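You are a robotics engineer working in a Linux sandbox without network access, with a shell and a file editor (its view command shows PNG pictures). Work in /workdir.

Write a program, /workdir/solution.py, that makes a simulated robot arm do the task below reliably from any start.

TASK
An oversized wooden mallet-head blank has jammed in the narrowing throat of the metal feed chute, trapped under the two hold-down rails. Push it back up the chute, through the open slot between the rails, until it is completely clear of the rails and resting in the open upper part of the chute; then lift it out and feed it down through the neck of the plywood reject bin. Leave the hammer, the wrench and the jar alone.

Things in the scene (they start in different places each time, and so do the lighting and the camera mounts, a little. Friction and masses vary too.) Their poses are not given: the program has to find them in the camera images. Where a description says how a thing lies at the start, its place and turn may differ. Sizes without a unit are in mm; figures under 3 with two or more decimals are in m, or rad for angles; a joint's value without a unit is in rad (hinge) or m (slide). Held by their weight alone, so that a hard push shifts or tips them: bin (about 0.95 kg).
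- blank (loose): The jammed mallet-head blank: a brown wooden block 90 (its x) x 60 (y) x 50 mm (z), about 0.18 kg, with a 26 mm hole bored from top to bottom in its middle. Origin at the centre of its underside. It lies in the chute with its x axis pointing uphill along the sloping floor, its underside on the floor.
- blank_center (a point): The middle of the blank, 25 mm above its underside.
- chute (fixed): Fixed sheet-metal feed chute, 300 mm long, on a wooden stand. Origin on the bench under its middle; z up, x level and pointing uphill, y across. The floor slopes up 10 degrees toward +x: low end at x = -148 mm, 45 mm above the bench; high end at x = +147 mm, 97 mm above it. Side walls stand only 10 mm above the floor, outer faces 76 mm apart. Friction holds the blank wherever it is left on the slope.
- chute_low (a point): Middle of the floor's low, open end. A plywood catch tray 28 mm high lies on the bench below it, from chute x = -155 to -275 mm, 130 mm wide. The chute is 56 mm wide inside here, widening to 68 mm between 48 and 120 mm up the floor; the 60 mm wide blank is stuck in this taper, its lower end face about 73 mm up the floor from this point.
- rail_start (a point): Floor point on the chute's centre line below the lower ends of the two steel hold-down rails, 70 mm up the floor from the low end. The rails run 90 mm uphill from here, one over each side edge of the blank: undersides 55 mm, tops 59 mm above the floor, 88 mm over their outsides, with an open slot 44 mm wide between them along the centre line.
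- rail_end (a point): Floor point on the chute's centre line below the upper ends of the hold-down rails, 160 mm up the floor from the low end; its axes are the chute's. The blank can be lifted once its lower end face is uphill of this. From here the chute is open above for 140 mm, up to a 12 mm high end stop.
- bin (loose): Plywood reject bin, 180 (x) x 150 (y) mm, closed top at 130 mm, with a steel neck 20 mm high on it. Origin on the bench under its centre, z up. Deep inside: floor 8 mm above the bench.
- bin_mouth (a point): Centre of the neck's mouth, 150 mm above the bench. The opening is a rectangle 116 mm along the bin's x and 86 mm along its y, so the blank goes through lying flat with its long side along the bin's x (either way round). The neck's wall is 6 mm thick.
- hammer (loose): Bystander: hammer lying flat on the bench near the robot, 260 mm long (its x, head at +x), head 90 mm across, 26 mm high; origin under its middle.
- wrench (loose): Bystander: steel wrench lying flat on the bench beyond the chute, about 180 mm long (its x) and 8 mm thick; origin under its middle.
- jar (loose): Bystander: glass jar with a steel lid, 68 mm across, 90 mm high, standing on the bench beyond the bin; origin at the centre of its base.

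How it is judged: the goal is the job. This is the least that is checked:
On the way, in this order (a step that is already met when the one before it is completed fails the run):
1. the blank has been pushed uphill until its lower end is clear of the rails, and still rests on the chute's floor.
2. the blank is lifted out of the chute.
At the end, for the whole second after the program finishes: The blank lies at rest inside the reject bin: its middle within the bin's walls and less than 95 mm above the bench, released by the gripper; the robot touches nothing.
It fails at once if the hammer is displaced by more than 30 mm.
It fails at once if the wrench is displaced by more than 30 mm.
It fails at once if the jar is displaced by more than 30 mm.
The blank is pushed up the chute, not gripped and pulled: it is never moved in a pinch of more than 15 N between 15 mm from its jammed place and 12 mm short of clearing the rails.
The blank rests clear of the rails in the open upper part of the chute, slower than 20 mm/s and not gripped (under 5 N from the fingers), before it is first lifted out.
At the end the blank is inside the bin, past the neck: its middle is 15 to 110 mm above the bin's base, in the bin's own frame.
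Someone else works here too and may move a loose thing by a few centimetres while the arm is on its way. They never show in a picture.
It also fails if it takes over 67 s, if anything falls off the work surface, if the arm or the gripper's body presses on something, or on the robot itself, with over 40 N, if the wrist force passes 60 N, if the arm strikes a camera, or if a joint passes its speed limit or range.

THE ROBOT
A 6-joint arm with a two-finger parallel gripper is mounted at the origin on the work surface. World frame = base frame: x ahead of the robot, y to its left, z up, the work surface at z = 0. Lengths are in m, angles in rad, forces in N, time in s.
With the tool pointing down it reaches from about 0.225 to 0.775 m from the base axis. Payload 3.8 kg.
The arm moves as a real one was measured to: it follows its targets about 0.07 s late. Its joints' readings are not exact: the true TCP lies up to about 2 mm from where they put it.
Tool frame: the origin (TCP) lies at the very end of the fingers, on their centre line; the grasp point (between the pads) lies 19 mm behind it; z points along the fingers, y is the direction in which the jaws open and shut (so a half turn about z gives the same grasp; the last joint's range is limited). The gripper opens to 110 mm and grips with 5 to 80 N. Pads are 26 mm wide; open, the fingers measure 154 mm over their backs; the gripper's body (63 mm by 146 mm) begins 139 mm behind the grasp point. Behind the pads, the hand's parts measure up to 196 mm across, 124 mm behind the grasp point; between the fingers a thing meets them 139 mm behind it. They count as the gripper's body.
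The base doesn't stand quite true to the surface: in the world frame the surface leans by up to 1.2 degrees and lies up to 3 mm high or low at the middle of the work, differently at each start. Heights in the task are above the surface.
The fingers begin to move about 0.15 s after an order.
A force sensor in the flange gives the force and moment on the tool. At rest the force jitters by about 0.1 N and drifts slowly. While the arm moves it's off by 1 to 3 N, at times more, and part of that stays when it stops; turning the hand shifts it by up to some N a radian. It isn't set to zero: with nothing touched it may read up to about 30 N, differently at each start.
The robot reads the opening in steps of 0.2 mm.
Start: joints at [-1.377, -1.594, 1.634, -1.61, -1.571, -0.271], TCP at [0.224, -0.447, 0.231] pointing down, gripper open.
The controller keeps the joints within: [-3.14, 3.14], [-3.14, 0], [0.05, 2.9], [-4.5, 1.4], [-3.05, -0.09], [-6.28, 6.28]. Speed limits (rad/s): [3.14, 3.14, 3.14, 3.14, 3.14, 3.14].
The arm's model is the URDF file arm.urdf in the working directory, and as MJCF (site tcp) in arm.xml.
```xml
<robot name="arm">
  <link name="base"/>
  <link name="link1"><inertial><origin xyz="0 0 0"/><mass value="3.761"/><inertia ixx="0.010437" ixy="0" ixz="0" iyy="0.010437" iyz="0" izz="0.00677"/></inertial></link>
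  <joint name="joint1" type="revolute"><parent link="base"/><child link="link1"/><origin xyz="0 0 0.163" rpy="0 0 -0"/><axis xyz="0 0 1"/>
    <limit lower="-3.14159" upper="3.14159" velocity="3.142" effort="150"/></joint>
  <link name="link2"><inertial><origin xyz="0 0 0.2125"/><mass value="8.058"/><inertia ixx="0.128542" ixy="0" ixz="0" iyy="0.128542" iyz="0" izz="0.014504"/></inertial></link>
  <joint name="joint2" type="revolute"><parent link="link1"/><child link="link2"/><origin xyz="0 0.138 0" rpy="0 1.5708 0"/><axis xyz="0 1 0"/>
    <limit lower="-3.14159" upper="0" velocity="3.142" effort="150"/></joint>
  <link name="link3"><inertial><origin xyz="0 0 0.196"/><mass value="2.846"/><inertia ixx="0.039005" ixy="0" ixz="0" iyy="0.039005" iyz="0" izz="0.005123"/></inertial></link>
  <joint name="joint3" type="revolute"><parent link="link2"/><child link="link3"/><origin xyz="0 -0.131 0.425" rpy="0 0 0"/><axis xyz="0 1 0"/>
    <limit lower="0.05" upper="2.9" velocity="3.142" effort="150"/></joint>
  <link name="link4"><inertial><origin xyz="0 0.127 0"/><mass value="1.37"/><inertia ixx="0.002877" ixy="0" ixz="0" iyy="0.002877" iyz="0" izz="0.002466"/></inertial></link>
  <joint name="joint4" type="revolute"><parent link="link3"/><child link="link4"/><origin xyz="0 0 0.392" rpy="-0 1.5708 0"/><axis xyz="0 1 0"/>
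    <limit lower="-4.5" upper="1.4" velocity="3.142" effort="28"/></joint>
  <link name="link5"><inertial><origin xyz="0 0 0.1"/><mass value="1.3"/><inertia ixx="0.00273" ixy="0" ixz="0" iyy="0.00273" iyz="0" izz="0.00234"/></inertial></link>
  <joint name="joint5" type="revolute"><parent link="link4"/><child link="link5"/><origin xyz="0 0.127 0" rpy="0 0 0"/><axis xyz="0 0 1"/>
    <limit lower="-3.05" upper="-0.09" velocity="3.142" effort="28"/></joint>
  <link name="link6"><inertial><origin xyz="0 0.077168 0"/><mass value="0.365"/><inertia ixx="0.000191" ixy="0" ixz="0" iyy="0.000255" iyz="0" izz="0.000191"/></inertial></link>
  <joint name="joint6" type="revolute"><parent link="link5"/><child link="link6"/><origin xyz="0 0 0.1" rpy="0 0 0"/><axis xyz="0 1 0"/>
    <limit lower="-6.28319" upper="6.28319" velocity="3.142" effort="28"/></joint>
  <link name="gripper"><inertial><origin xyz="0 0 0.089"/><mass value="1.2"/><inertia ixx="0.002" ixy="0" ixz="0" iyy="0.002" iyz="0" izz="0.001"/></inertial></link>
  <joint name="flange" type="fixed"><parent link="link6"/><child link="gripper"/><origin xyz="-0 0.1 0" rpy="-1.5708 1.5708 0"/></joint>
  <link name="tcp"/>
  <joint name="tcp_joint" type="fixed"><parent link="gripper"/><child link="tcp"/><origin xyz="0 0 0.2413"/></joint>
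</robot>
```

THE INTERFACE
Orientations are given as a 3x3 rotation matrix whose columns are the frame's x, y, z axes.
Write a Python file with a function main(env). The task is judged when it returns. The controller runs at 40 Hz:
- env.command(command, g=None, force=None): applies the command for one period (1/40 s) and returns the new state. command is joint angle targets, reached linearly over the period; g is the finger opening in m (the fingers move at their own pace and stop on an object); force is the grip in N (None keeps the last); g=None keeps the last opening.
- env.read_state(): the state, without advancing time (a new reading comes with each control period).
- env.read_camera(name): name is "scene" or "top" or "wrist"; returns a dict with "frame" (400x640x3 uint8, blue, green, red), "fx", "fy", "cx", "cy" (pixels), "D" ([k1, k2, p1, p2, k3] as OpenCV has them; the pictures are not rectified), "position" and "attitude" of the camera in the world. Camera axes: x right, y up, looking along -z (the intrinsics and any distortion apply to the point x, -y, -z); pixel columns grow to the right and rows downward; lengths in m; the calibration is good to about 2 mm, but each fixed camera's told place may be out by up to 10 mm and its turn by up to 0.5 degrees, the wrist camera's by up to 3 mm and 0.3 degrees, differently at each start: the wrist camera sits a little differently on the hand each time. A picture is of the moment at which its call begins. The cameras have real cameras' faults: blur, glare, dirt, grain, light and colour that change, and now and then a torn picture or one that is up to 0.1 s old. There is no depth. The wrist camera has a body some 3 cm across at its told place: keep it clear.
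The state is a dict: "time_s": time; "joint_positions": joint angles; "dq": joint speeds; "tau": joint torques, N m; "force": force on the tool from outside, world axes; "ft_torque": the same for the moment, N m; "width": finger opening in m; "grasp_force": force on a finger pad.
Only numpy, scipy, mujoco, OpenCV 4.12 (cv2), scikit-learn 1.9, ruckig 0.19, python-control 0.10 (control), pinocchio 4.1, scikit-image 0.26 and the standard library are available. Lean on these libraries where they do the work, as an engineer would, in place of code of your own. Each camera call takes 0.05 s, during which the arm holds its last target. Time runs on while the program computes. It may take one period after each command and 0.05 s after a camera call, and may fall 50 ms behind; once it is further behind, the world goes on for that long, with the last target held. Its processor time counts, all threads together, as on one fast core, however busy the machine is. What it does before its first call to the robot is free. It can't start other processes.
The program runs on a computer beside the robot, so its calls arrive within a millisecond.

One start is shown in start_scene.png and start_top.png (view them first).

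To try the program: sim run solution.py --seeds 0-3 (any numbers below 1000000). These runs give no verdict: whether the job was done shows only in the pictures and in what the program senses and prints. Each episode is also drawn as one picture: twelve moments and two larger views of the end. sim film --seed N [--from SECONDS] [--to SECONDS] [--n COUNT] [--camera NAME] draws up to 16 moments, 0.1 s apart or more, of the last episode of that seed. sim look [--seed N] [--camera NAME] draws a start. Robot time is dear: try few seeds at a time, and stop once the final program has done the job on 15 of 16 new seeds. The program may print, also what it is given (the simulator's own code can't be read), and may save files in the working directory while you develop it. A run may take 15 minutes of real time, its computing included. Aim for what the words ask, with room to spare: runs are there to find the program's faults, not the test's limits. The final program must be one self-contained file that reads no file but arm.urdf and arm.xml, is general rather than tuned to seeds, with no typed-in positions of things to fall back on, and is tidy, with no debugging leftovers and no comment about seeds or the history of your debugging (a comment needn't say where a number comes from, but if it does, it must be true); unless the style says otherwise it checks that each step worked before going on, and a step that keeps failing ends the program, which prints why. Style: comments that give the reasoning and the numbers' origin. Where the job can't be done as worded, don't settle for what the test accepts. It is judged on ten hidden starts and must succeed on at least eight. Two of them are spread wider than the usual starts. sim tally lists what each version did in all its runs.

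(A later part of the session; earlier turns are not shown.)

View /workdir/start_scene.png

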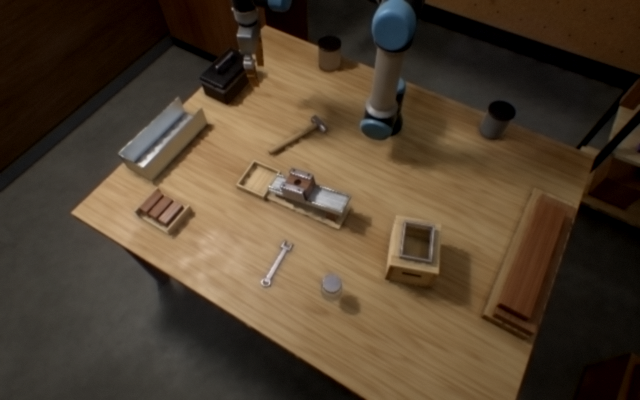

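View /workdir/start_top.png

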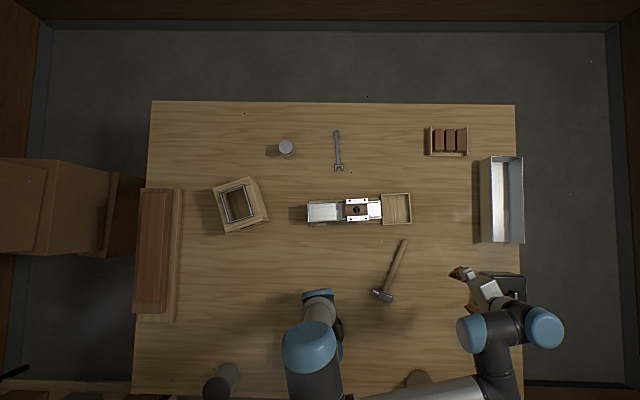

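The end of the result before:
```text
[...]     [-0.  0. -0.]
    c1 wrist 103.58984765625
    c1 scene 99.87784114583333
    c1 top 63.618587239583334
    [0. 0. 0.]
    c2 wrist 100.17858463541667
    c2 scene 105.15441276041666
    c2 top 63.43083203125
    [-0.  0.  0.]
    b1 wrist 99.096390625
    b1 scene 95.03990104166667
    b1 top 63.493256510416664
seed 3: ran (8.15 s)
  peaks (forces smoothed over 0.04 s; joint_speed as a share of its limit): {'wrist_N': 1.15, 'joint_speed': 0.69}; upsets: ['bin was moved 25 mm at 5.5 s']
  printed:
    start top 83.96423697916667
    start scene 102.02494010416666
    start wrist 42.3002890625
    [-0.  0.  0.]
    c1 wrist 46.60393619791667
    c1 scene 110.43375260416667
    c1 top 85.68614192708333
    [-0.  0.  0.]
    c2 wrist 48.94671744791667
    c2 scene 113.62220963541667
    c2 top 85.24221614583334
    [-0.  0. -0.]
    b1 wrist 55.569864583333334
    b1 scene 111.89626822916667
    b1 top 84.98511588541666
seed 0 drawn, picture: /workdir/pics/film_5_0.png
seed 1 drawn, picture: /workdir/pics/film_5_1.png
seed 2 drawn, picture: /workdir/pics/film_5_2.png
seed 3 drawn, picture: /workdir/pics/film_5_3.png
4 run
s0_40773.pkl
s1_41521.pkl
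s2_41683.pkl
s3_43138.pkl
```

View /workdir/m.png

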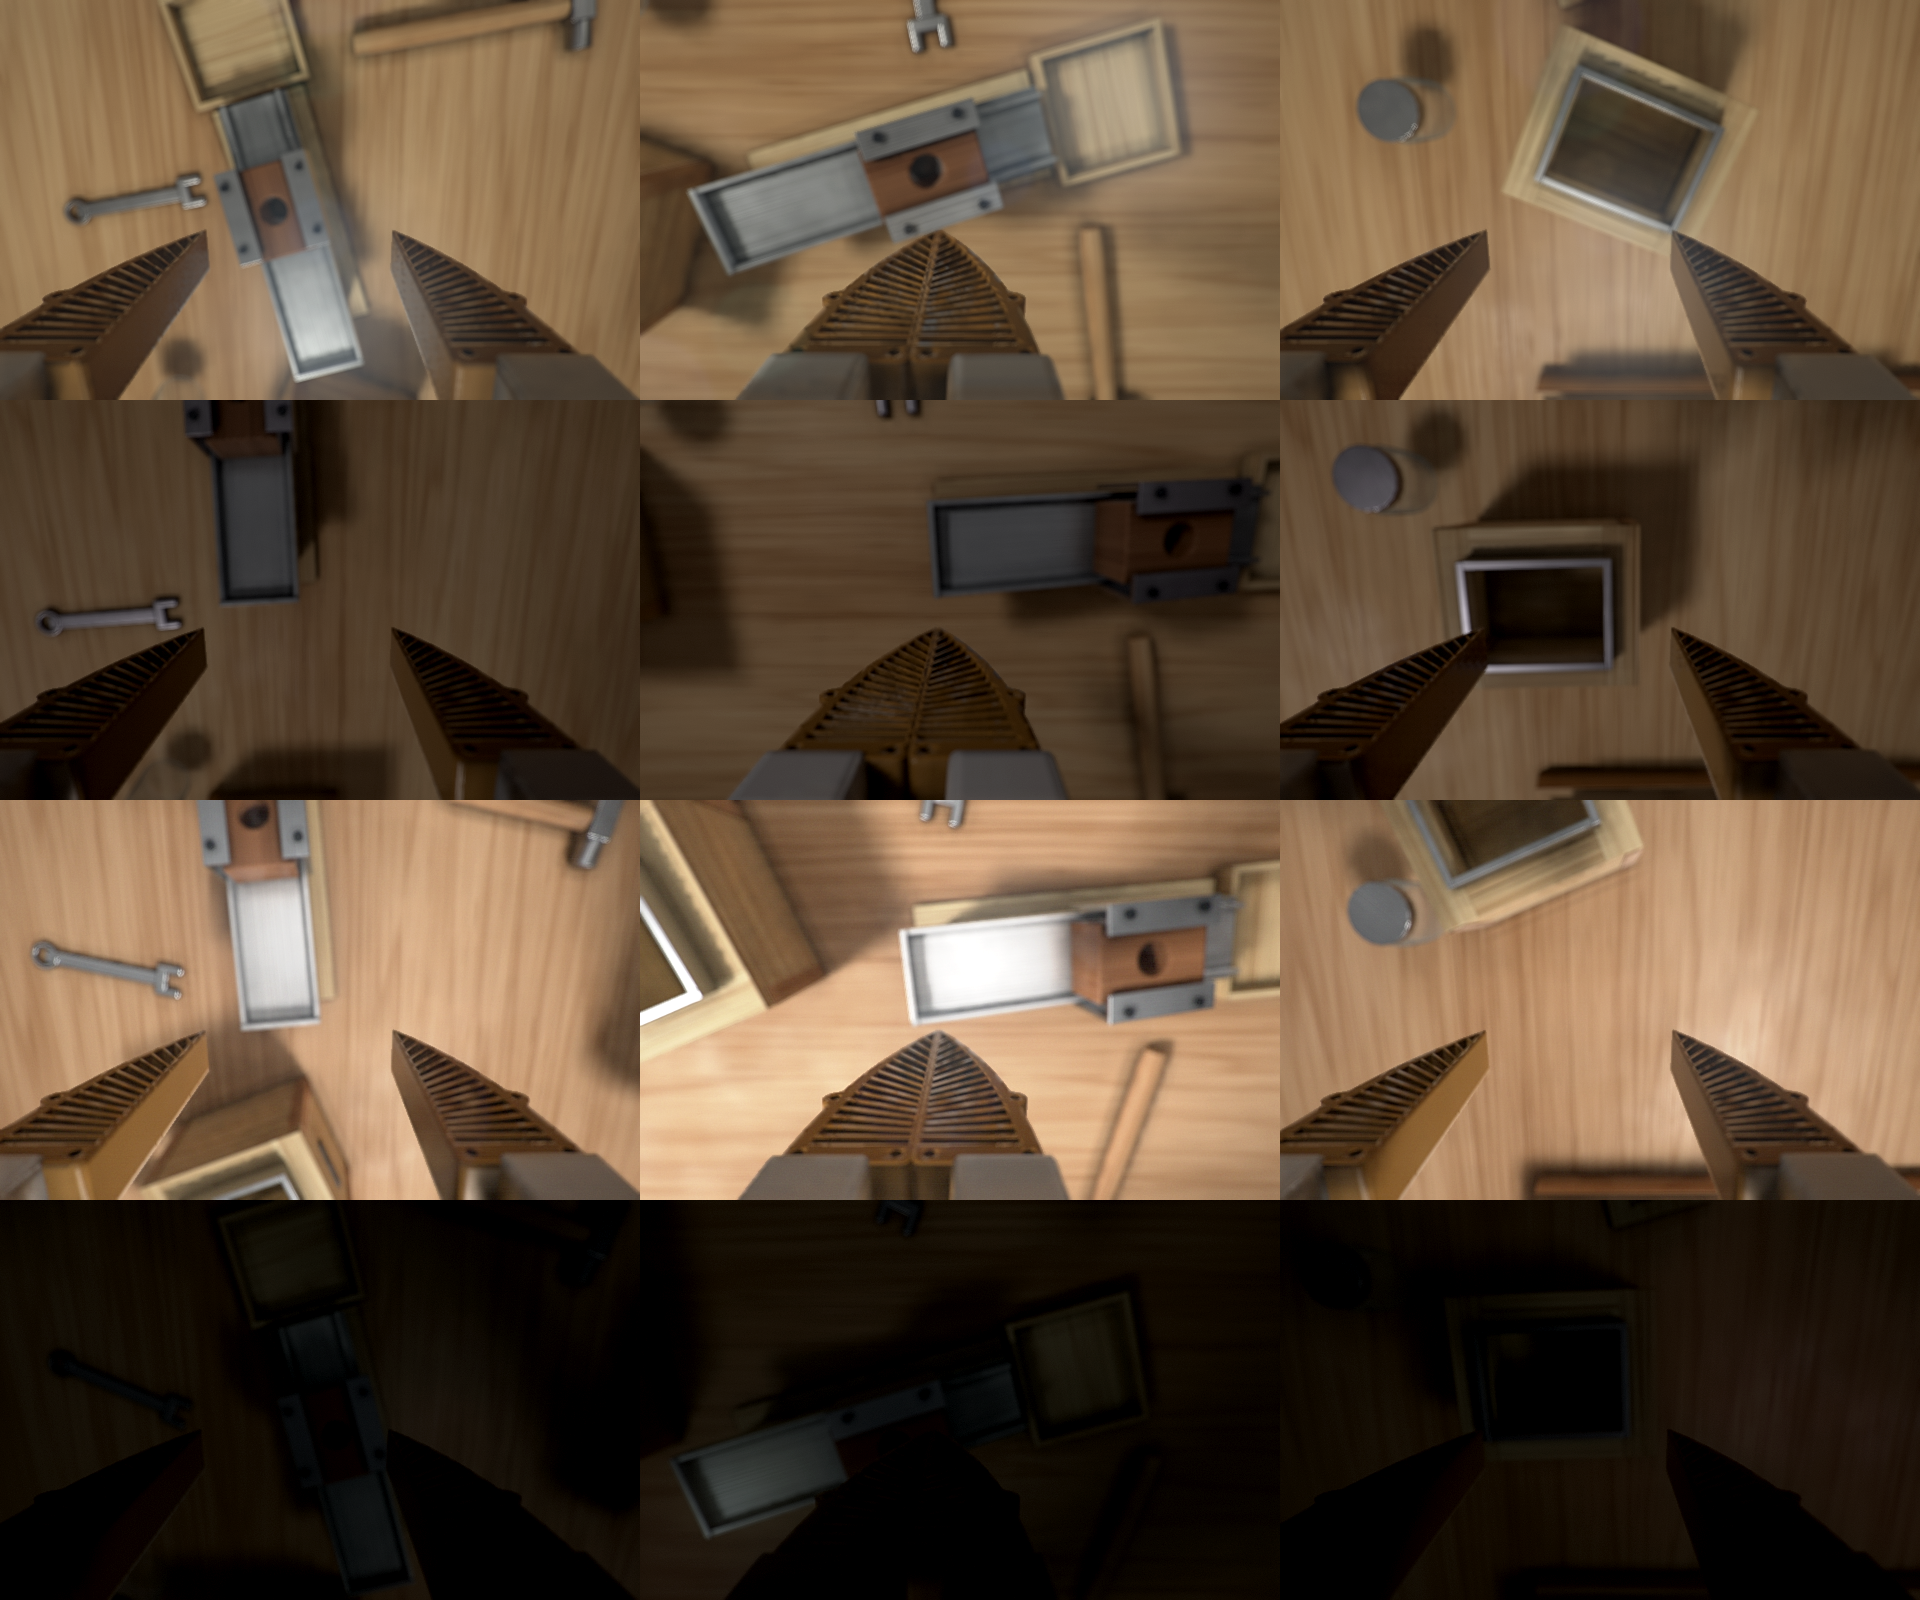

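```bash
cd /workdir; python -c "
import pickle,glob,cv2,numpy as np
F=sorted(glob.glob('d/*'))
D=[pickle.load(open(f,'rb')) for f in F]
W=[c['frame'] for c in D[3] if c['name']=='wrist'][1:]
def en(f):
    f=cv2.GaussianBlur(f.astype(np.float32),(0,0),1); return np.clip(np.log1p(f/1.5)/np.log1p(50/1.5)*255,0,255).astype(np.uint8)
cv2.imwrite('m.png',np.vstack([np.hstack([en(W[0]),en(W[1])]),np.hstack([en(W[2]),D[3][1]['frame']])]))
f=[c['frame'] for c in D[0] if c['name']=='wrist'][2]
cv2.imwrite('m2.png',cv2.resize(f[:300,20:580],None,fx=3,fy=3,interpolation=cv2.INTER_CUBIC))
r=[]
for x in D:
    r.append(np.hstack([cv2.resize(x[0]['frame'][130:270,180:460],None,fx=3,fy=3,interpolation=cv2.INTER_CUBIC),cv2.resize(x[1]['frame'][150:290,200:480],None,fx=3,fy=3,interpolation=cv2.INTER_CUBIC)]))
cv2.imwrite('m3.png',np.vstack(r))
"
```

View /workdir/m.png

View /workdir/m2.png

View /workdir/m3.png

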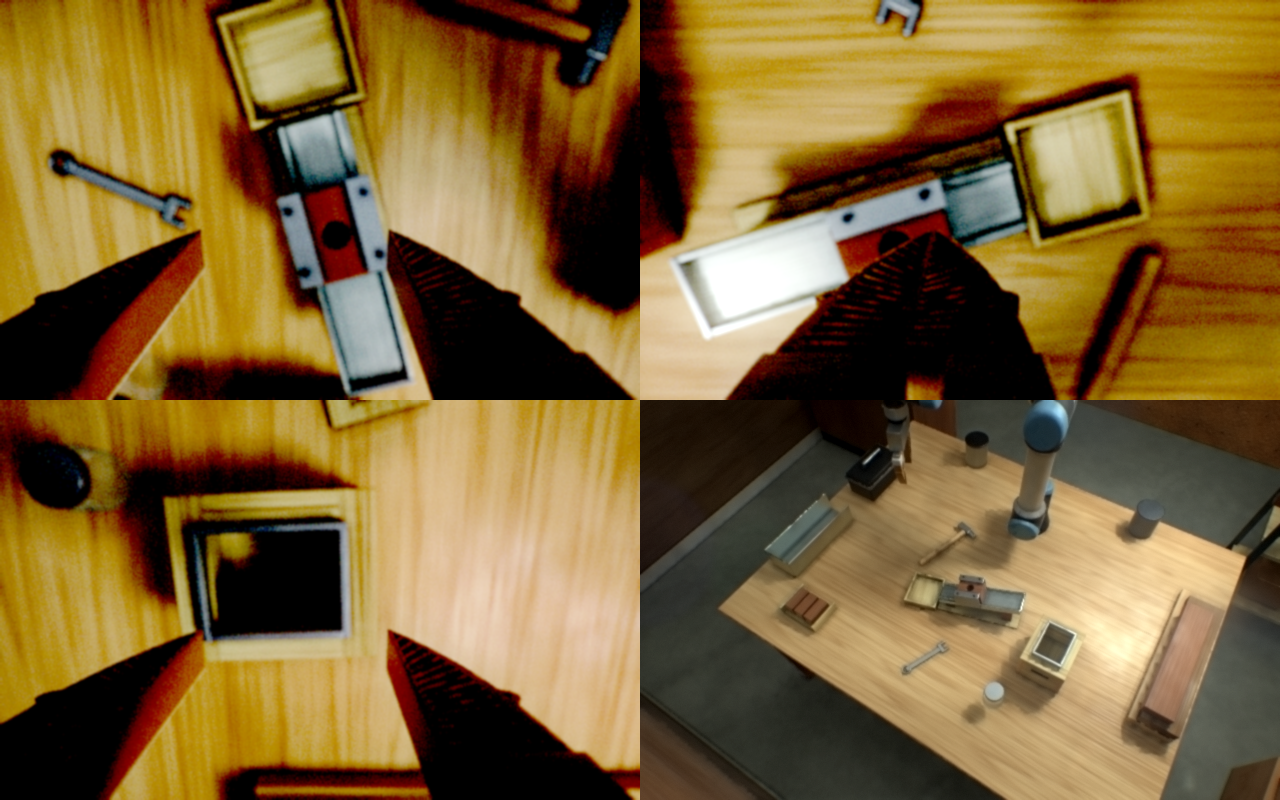

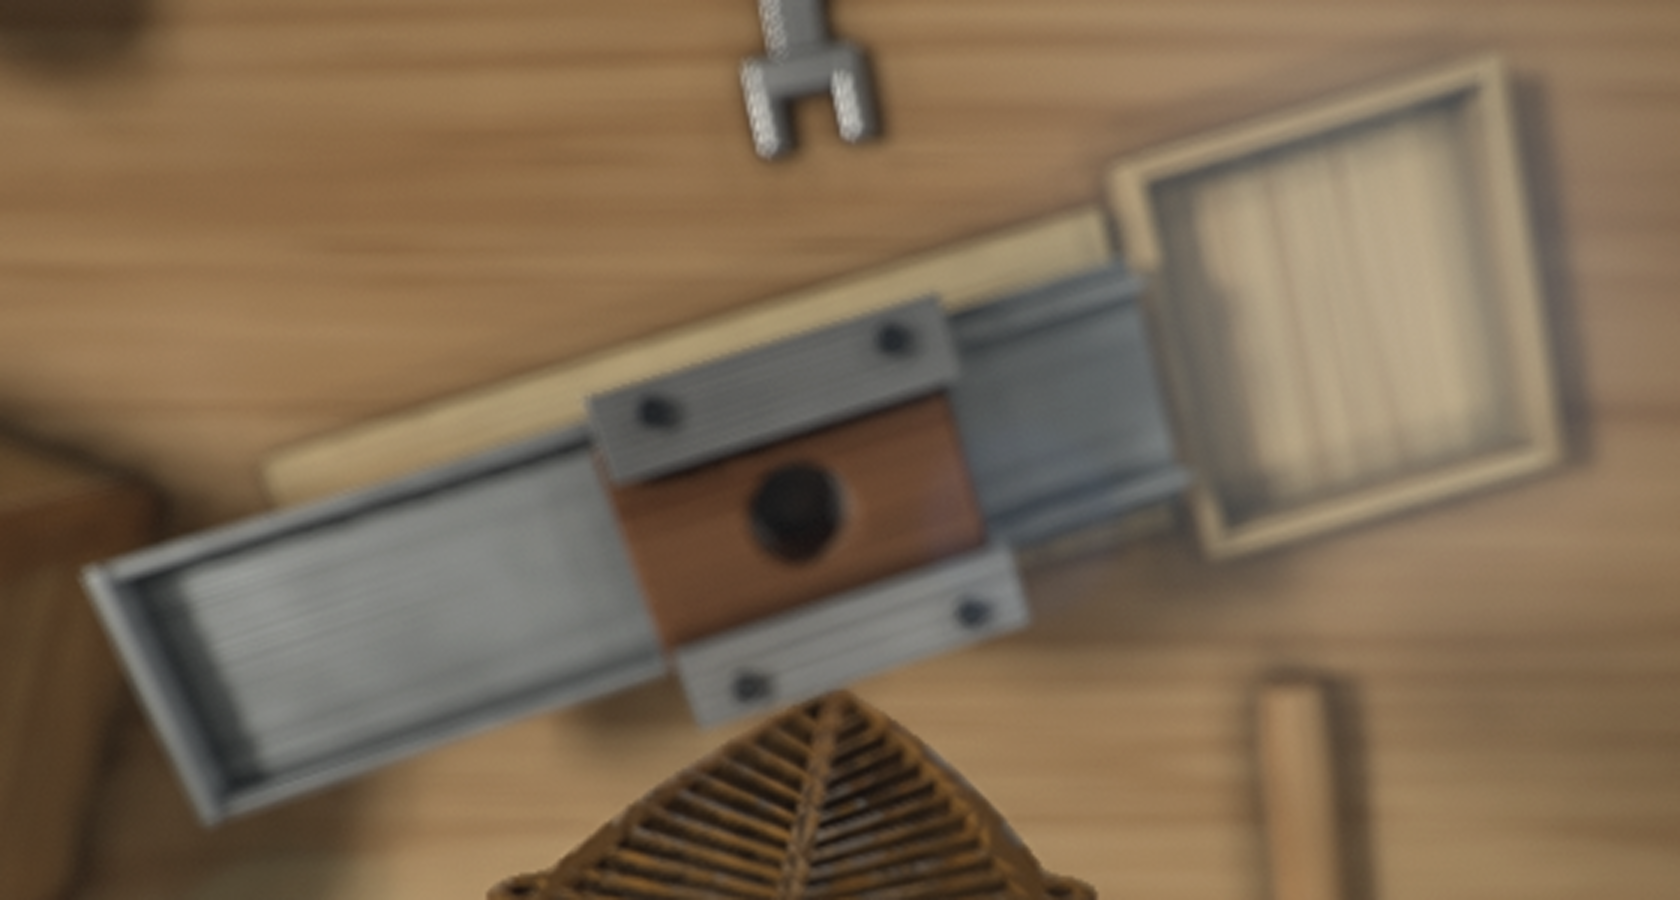

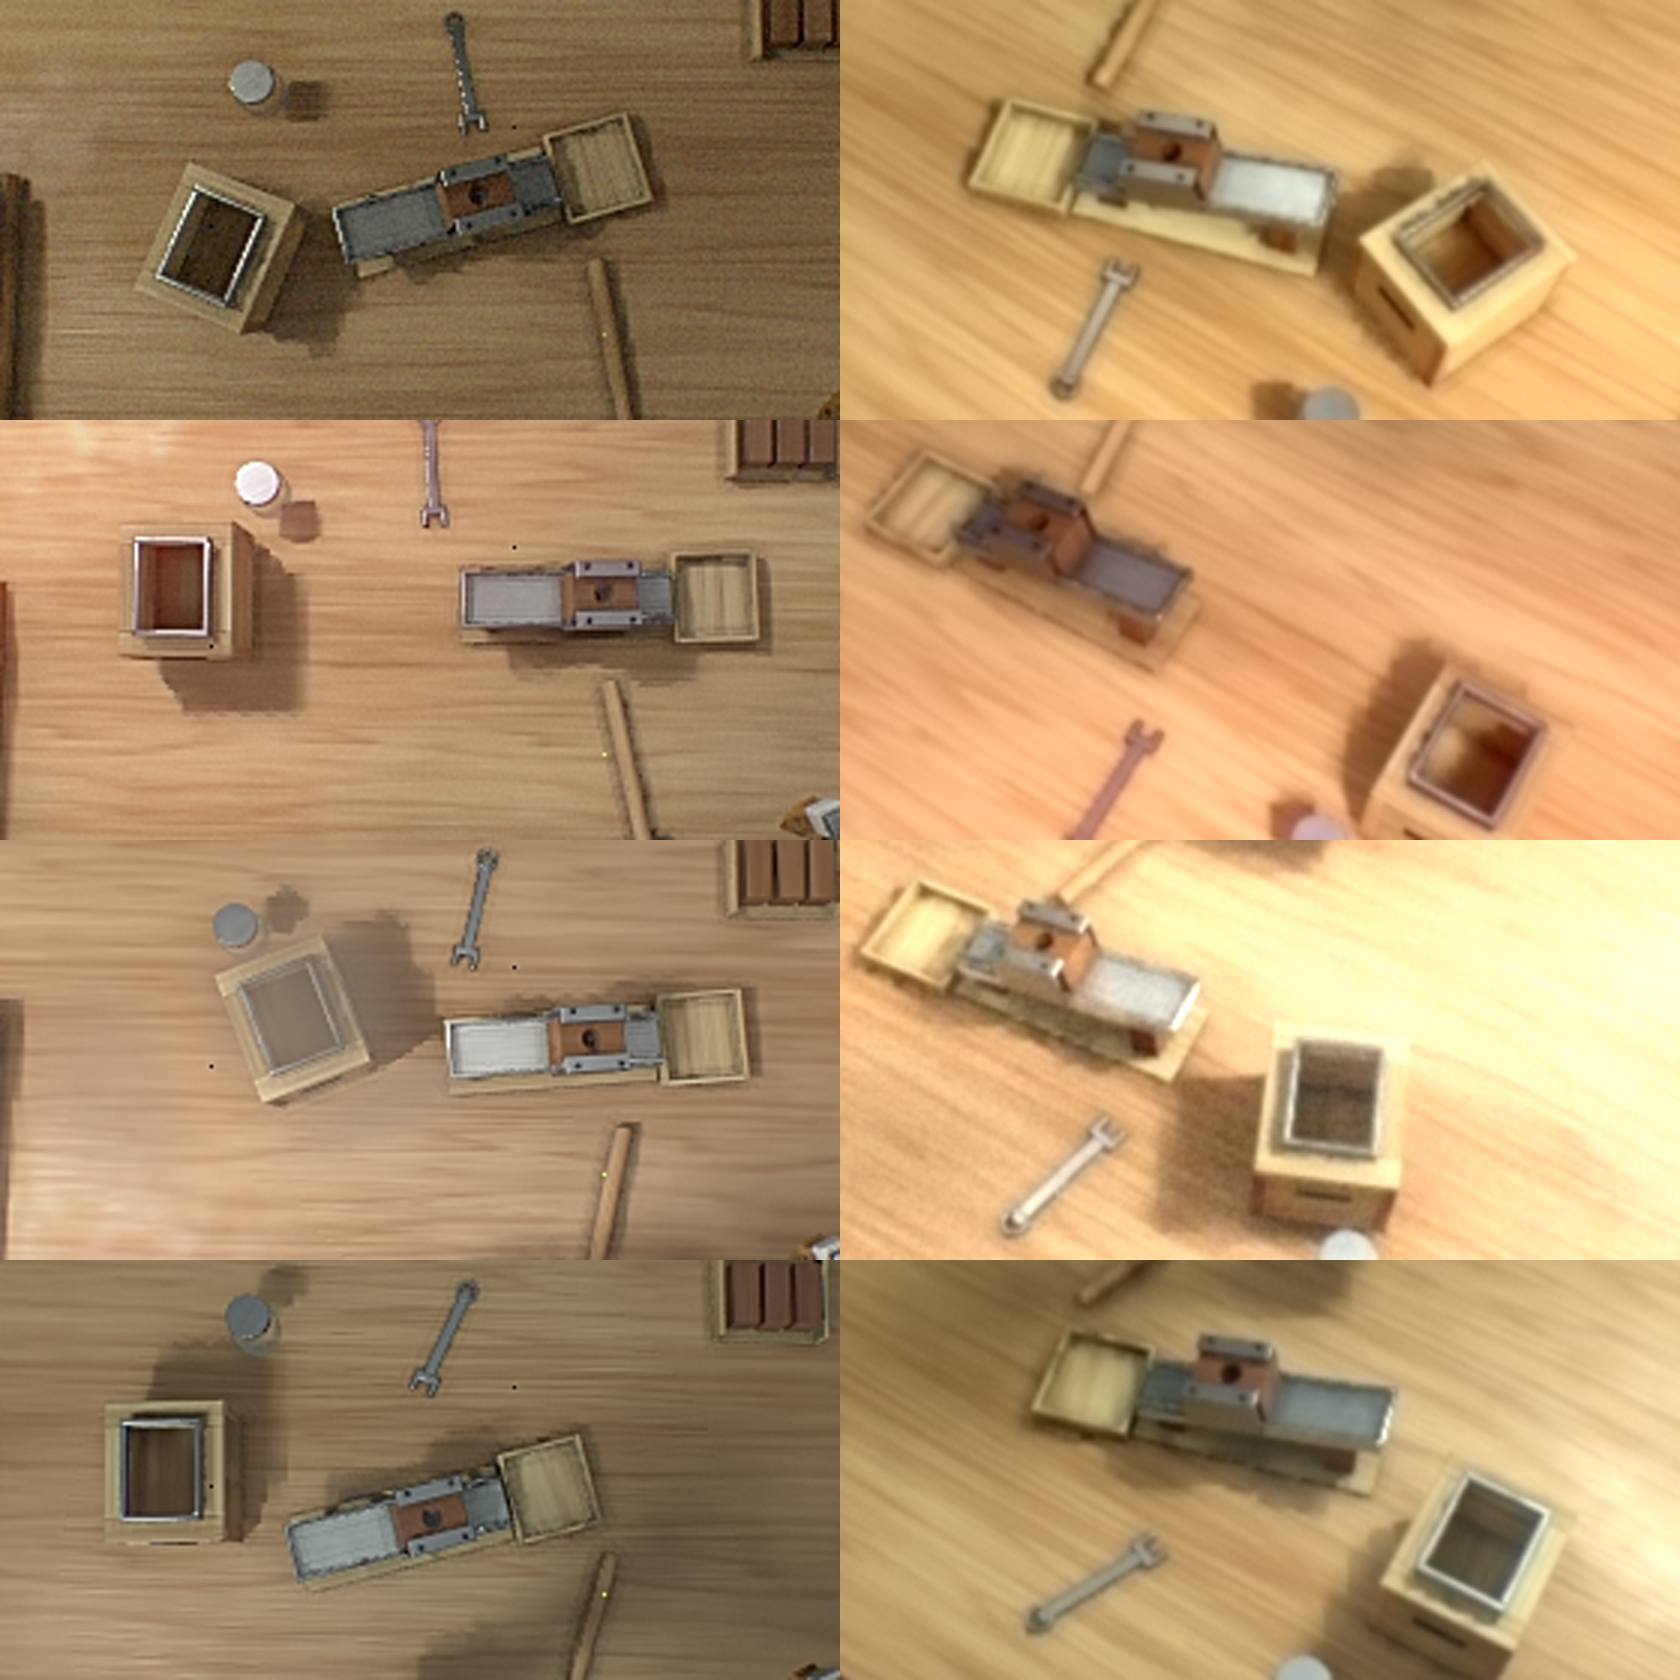

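```bash
cd /workdir; cat > solution.py <<'E'
"""Unjam the mallet-head blank from the feed chute and post it into the reject bin.

1. Find chute and bin roughly in the two fixed cameras, then measure the chute with the wrist camera.
2. Push the blank uphill with the shut fingers, which travel along the slot between the rails.
3. Let go, measure where it rests, grip it across its width and lift it square off the floor.
4. Measure the bin last (it can be moved), lower the blank into the neck, release, check the neck.

All vision matches edge models made from the task's dimensions, because exposure and colour vary
far too much for thresholds. Lengths are in m unless they are multiplied by MM.
"""
import cv2
import mujoco
import numpy as np
from scipy.ndimage import maximum_filter
from scipy.spatial.transform import Rotation

cv2.setNumThreads(1)        # processor time of all threads is charged, so more would gain nothing

MM = 1e-3
DT = 1 / 40
UP = np.array([0.0, 0.0, 1.0])


class StepFailed(Exception):
    """A step could not be completed; the message says why."""


# ---------------------------------------------------------------- frames (4x4 matrices)

def frame(xyz=(0, 0, 0), rotvec=(0, 0, 0)):
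    T = np.eye(4)
    T[:3, :3] = Rotation.from_rotvec(rotvec).as_matrix()
    T[:3, 3] = xyz
    return T


def apply(T, points):
    return points @ T[:3, :3].T + T[:3, 3]


def shifted(T, offset):
    """T moved by an offset given in world axes."""
    return frame(offset) @ T


def yaw_of(T):
    return np.arctan2(T[1, 0], T[0, 0])


def wrap(angle, period=2 * np.pi):
    return (angle + period / 2) % period - period / 2


def pointing_down(xyz, yaw):
    """Tool frame with the fingers along the parent's -z and its x axis at `yaw`."""
    return frame(xyz, yaw * UP) @ frame(rotvec=(np.pi, 0, 0))


# ---------------------------------------------------------------- the things, from the task's figures

# The chute's floor frame: origin at chute_low, x up the 10 degree slope, z square to the floor.
FLOOR = frame((-148 * MM, 0, 45 * MM), (0, -np.radians(10), 0))
RAIL_START, RAIL_END, RAIL_TOP, END_STOP = 70 * MM, 160 * MM, 59 * MM, 300 * MM
BLANK_L, BLANK_W, BLANK_H = 90 * MM, 60 * MM, 50 * MM
JAMMED_AT = 73 * MM         # the blank's lower end face, up the floor
MOUTH_Z = 150 * MM


class Edges:
    """Points sampled along straight edges that run along an object's x or y, with their directions."""

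    def __init__(self, *groups):
        """Each group is (frame, segments); a segment is two end points, in mm, in that frame."""
        points, tangents = [], []
        for T, segments in groups:
            for a, b in np.array(segments, float) * MM:
                length = np.linalg.norm(b - a)
                n = max(1, round(length / (10 * MM)))
                points.append(apply(T, a + np.outer((np.arange(n) + 0.5) / n, b - a)))
                tangents.append(np.tile(T[:3, :3] @ (b - a) / length, (n, 1)))
        self.points, self.tangents = np.vstack(points), np.vstack(tangents)
        self.along_x = np.abs(self.tangents[:, 0]) > 0.5


def sides(x0, x1, y, z):
    return [((x0, s * y, z), (x1, s * y, z)) for s in (1, -1)]


def ends(x0, x1, y0, y1, z):
    return [((x, y0, z), (x, y1, z)) for x in (x0, x1)]


def rectangle(x0, x1, y, z):
    return sides(x0, x1, y, z) + ends(x0, x1, -y, y, z)


RAILS = sides(70, 160, 22, 59) + sides(70, 160, 44, 59) + ends(70, 160, 22, 44, 59) + ends(70, 160, -44, -22, 59)
TROUGH = sides(180, 300, 38, 10) + [((303, -38, 12), (303, 38, 12))]
CHUTE = Edges((FLOOR, RAILS + TROUGH), (frame(), rectangle(-275, -155, 65, 28)))
BIN = Edges((frame(), rectangle(-58, 58, 43, 150) + rectangle(-64, 64, 49, 150) + rectangle(-90, 90, 75, 130)))
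# The top face, and four short tangents to the 26 mm bore.
BLANK = Edges((frame(), rectangle(-45, 45, 30, 50) + sides(-3, 3, 13, 50) + ends(-13, 13, -3, 3, 50)))


# ---------------------------------------------------------------- vision

class View:
    """A few averaged pictures from a camera at rest, with its calibration."""

    def __init__(self, shots):
        shot = shots[-1]
        self.focal = np.array([shot["fx"], shot["fy"]])
        self.centre = np.array([shot["cx"], shot["cy"]])
        self.distortion = np.array(shot["D"], float)
        self.position = np.array(shot["position"], float)
        self.axes = np.array(shot["attitude"], float) * (1, -1, -1)     # to OpenCV's convention
        image = np.mean([s["frame"] for s in shots], axis=0, dtype=np.float32)
        # Logarithms make an edge's strength independent of exposure; the offset keeps the grain
        # of the blacks from counting. Shadows have little colour contrast, so colour weighs more.
        b, g, r = cv2.split(np.log(cv2.GaussianBlur(image, (0, 0), 0.7) + 0.25 * float(image.mean()) + 0.5))
        self.features = cv2.merge([(b + g + r) / 3, 1.5 * (r - b), 1.5 * (r - g)])
        self.usable = np.zeros(image.shape[:2], np.uint8)
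        self.usable[4:-4, 4:-4] = 1

    def project(self, points):
        c = (points - self.position) @ self.axes
        x, y = (np.clip(c[..., i] / np.maximum(c[..., 2], 0.01), -1.3, 1.3) for i in (0, 1))
        k1, k2, p1, p2, k3 = self.distortion
        r2 = x * x + y * y
        radial = 1 + r2 * (k1 + r2 * (k2 + r2 * k3))
        u = x * radial + 2 * p1 * x * y + p2 * (r2 + 2 * x * x)
        v = y * radial + 2 * p2 * x * y + p1 * (r2 + 2 * y * y)
        return np.stack([u, v], -1) * self.focal + self.centre

    def hide(self, corners):
        """Ignore the part of the picture covered by the convex body with these world corners."""
        hull = cv2.convexHull(self.project(corners).astype(np.int32))
        cv2.fillConvexPoly(self.usable, hull, 0)
        cv2.polylines(self.usable, [hull], True, 0, 12)     # margin for blur and calibration

    def sample(self, pixels):
        """Features at a 2-D array of pixel positions, and whether each may be used."""
        pixels = pixels.astype(np.float32)
        return (cv2.remap(self.features, pixels, None, cv2.INTER_LINEAR, borderMode=cv2.BORDER_REPLICATE),
                cv2.remap(self.usable, pixels, None, cv2.INTER_NEAREST) > 0)


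def edge_directions(view, world_grid):
    """The picture laid onto a plane, as edge direction (cos, sin of twice the normal's angle).

    The vectors' length saturates at 1 for edges well above the picture's usual texture, so that
    one glaring edge cannot outvote many ordinary ones.
    """
    image, usable = view.sample(view.project(world_grid))
    g0, g1 = cv2.Sobel(image, cv2.CV_32F, 0, 1), cv2.Sobel(image, cv2.CV_32F, 1, 0)
    j00, j11, j01 = (np.einsum("ijk,ijk->ij", a, b) for a, b in ((g0, g0), (g1, g1), (g0, g1)))
    energy = j00 + j11
    texture = np.median(energy[usable]) if usable.any() else 1.0
    scale = usable / (energy + 6 * texture + 1e-6)
    return (j00 - j11) * scale, 2 * j01 * scale


def match_scores(view, model, base, half_size, cell, yaws):
    """Score (-1..1) of the model at every yaw and x, y offset from the frame `base`: [yaw, x, y]."""
    half = np.round(np.array(half_size) / cell).astype(int)
    pad = int(np.linalg.norm(model.points[:, :2], axis=1).max() / cell) + 2
    gx, gy = np.meshgrid(*(np.arange(-h - pad, h + pad + 1) * cell for h in half), indexing="ij")
    heights, layer = np.unique(np.round(model.points[:, 2] / (10 * MM)), return_inverse=True)
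    fields = [edge_directions(view, apply(base, np.dstack([gx, gy, np.full_like(gx, model.points[layer == k, 2].mean())])))
              for k in range(len(heights))]
    nx, ny = 2 * half + 1
    scores = np.zeros((len(yaws), nx, ny), np.float32)
    for score, yaw in zip(scores, yaws):
        agreement = [c * np.float32(np.cos(2 * yaw)) + s * np.float32(np.sin(2 * yaw)) for c, s in fields]
        cells = np.round(apply(frame(rotvec=yaw * UP), model.points)[:, :2] / cell).astype(int) + pad
        # The two edge directions get equal votes, which cancels the bench's even grain.
        for members, sign in ((model.along_x, -1), (~model.along_x, 1)):
            total = np.zeros_like(score)
            for (i, j), k in zip(cells[members], layer[members]):
                total += agreement[k][i:i + nx, j:j + ny]
            score += total * np.float32(sign * 0.5 / members.sum())
    return scores


def best_match(scores, base, cell, yaws):
    k, i, j = np.unravel_index(scores.argmax(), scores.shape)
    offset = ((i - scores.shape[1] // 2) * cell, (j - scores.shape[2] // 2) * cell, 0)
    return base @ frame(offset, yaws[k] * UP), float(scores[k, i, j])


def find_on_bench(views, model, yaw_span):
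    """Rough pose from the fixed cameras, anywhere in the arm's reach ahead of the base."""
    base, half_size, cell = frame((0.45, 0, 0)), (0.33, 0.65), 5 * MM
    yaws = np.radians(np.arange(0, yaw_span, 3))
    scores = [match_scores(view, model, base, half_size, cell, yaws) for view in views]
    # The cameras' calibration errors can put their answers 20 mm apart, so the others only have
    # to agree with the first to within that.
    total = scores[0] + sum(maximum_filter(s, (3, 9, 9), mode=("wrap", "nearest", "nearest")) for s in scores[1:])
    return best_match(total / len(views), base, cell, yaws)


def find_near(view, model, guess, reach, turn):
    """Best match within `reach` and +-`turn` degrees of a guess, in the guess's own x-y plane."""
    cell, yaws = 2 * MM, np.radians(np.arange(-turn, turn + 0.1, 1.5))
    return best_match(match_scores(view, model, guess, reach, cell, yaws), guess, cell, yaws)[0]


def measure_edges(view, model, T, window):
    """Look across each model edge for the strongest image edge within about `window` pixels.

    Returns the pixels found, the edges' image normals, and a 0..1 weight (0: hidden or no edge).
    """
    pixels = view.project(apply(T, model.points))
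    tangent = view.project(apply(T, model.points + MM * model.tangents)) - pixels
    tangent /= np.linalg.norm(tangent, axis=1, keepdims=True) + 1e-9
    normal = tangent[:, ::-1] * (1, -1)
    steps = np.arange(-2 * window - 1, 2 * window + 1.1, 0.5)
    lines = pixels[:, None] + steps[None, :, None] * normal[:, None]
    strips = [view.sample(lines + t * tangent[:, None]) for t in (-3, -1.5, 0, 1.5, 3)]
    profile = np.mean([s[0] for s in strips], axis=0)
    visible = np.all([s[1][:, len(steps) // 2] for s in strips], axis=0)
    strength = np.linalg.norm(profile[:, 4:] - profile[:, :-4], axis=2)
    steps = steps[2:-2]
    is_peak = np.zeros(strength.shape, bool)
    is_peak[:, 1:-1] = (strength[:, 1:-1] >= strength[:, :-2]) & (strength[:, 1:-1] > strength[:, 2:])
    merit = strength * is_peak * np.exp(-0.5 * (steps / window) ** 2)
    rows, best = np.arange(len(pixels)), merit.argmax(axis=1)
    # A log step of 0.06 over 2 pixels is about what the wood grain gives.
    weight = strength[rows, best] ** 2 / (strength[rows, best] ** 2 + 0.06 ** 2) * is_peak[rows, best] * visible
    return pixels + steps[best, None] * normal, normal, weight, visible


def refine(views, model, T0, sigma, mount_sigma=1e-6):
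    """Fit the pose to the image edges. Returns it and the share of visible edge points that agree.

    `sigma` is the prior spread of the six pose corrections in the object's axes. With views at
    different hand turns, the wrist camera's offset on the hand (`mount_sigma`) is solved for too.
    """
    sigma = np.r_[sigma, [mount_sigma] * 3]

    def seen_pose(view, x):
        return shifted(T0 @ frame(x[:3], x[3:6]), -view.axes @ x[6:])

    def residuals(x, found):
        return np.concatenate([np.sum((v.project(apply(seen_pose(v, x), model.points)) - f[0]) * f[1], axis=1)
                               for v, f in zip(views, found)])

    x = np.zeros(9)
    for window in (5, 4, 3, 3, 2, 2):
        found = [measure_edges(v, model, seen_pose(v, x), window) for v in views]
        weight = np.concatenate([f[2] for f in found])
        r = residuals(x, found)
        J = np.stack([(residuals(x + 1e-5 * e, found) - r) / 1e-5 for e in np.eye(9)], axis=1)
        step = np.zeros(9)
        for _ in range(5):
            # Cauchy weights. Errors along one edge are alike, so a point counts as good to 2 px only.
            w = weight / (1 + ((r + J @ step) / (0.5 * window)) ** 2) / 2 ** 2
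            step = -np.linalg.solve(J.T @ (w[:, None] * J) + np.diag(sigma ** -2), J.T @ (w * r) + x / sigma ** 2)
        x = x + step
    visible = np.concatenate([f[3] for f in found])
    agree = (np.abs(residuals(x, found)) < 2) & (weight > 0.4)
    return T0 @ frame(x[:3], x[3:6]), agree.sum() / max(visible.sum(), 0.25 * len(visible))
E
cat > t1.py <<'E'
import pickle,glob,time,cv2,numpy as np
from solution import *
np.set_printoptions(precision=1,suppress=True)
def draw(v,f,ms):
    f=cv2.resize((255*(f/ max(np.percentile(f,99),1)).clip(0,1)**.6).astype(np.uint8),None,fx=1.5,fy=1.5,interpolation=cv2.INTER_CUBIC)
    for m,T in ms:
        for p in v.project(apply(T,m.points)): cv2.circle(f,tuple((((p+.5)*1.5-.5)*8).astype(int)),10,(0,255,0),-1,cv2.LINE_AA,3)
    return f
def ps(T): return np.r_[T[:3,3]*1e3,np.degrees(Rotation.from_matrix(T[:3,:3]).as_euler('xyz'))]
if __name__=='__main__':
  rows=[]
  for f in sorted(glob.glob('d/s*')):
    D={(c['tag'],c['name']):c for c in pickle.load(open(f,'rb'))}
    V={k:View([c]) for k,c in D.items()}
    t=time.time(); fv=[V['start','top'],V['start','scene']]
    C,s=find_on_bench(fv,CHUTE,360); B,sb=find_on_bench(fv,BIN,180)
    print(f,ps(C),s,ps(B),sb,time.time()-t)
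    sg=[.01,.01,.005,.01,.01,.05]
    for k in ('c1','c2'):
        t=time.time();C1=find_near(V[k,'wrist'],CHUTE,C,(.04,.04),6); C1,q=refine([V[k,'wrist']],CHUTE,C1,sg); print(k,ps(C1),q,time.time()-t)
    C2,q=refine([V['c1','wrist'],V['c2','wrist']],CHUTE,C1,sg,.002); print(ps(C2),q)
    B1=find_near(V['b1','wrist'],BIN,B,(.07,.07),21); B1,q=refine([V['b1','wrist']],BIN,B1,sg); print('bin',ps(B1),q)
    rows.append(np.hstack([draw(V['c2','wrist'],D['c2','wrist']['frame'],[(CHUTE,C1)]),draw(V['b1','wrist'],D['b1','wrist']['frame'],[(BIN,B1)])])[:450])
  cv2.imwrite('m.png',np.vstack(rows))
E
python t1.py
```

View /workdir/m.png

```text
d/s0_40773.pkl [530.  10.   0.   0.   0. 105.] 0.6470117568969727 [470. 310.   0.   0.   0. 159.] 0.6250921487808228 1.0046207904815674
c1 [519.4   8.1   0.7  -0.1  -0.1 106. ] 0.9074074074074074 0.08676290512084961
c2 [521.9   2.1   1.6  -0.4  -0.5 106. ] 0.7777777777777778 0.07905268669128418
[523.9   5.6   1.8  -0.6  -0.6 105.9] 0.8412017167381974
bin [464.6 306.5   3.6  -0.1   0.1 157.7] 0.8441558441558441
d/s1_41521.pkl [ 555. -195.    0.    0.    0.   93.] 0.5532606840133667 [555. 335.   0.   0.   0.   3.] 0.5998721122741699 0.934298038482666
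c1 [ 552.5 -188.     0.6   -0.1    0.1   92.6] 0.9772727272727273 0.0765223503112793
c2 [ 556.  -194.    -0.4   -0.2    0.1   92.6] 0.8817204301075269 0.0773627758026123
[ 555.2 -192.6   -0.8   -0.4    0.3   92.6] 0.8823529411764706
bin [541.7 360.8   1.3   0.3   0.    0.5] 0.7662337662337663
d/s2_41683.pkl [ 545. -165.    0.    0.    0.   93.] 0.6281121373176575 [570. 185.   0.   0.   0.  21.] 0.5407083034515381 0.9584977626800537
c1 [ 539.4 -171.4    3.7   -0.1   -0.2   95. ] 0.9019607843137255 0.07188272476196289
c2 [ 540.4 -173.7    2.    -0.1    0.1   95. ] 0.7835051546391752 0.0761106014251709
[ 541.1 -172.     3.    -0.2   -0.1   95. ] 0.8040540540540541
bin [564.8 185.5   5.7   0.   -0.2  22.4] 0.7638888888888888
d/s3_43138.pkl [455.  40.   0.   0.   0. 105.] 0.6570577025413513 [515. 340.   0.   0.   0.   3.] 0.7107038497924805 0.865886926651001
c1 [464.1  26.   -2.2  -0.1   0.6 105.1] 0.8157894736842105 0.07396411895751953
c2 [462.6  25.9  -1.8  -0.2   0.6 105.1] 0.746031746031746 0.06776881217956543
[463.2  25.3  -2.2  -0.2   1.  105. ] 0.8083333333333333
bin [527.1 331.8   2.2   0.   -0.1   2.4] 0.935064935064935
```

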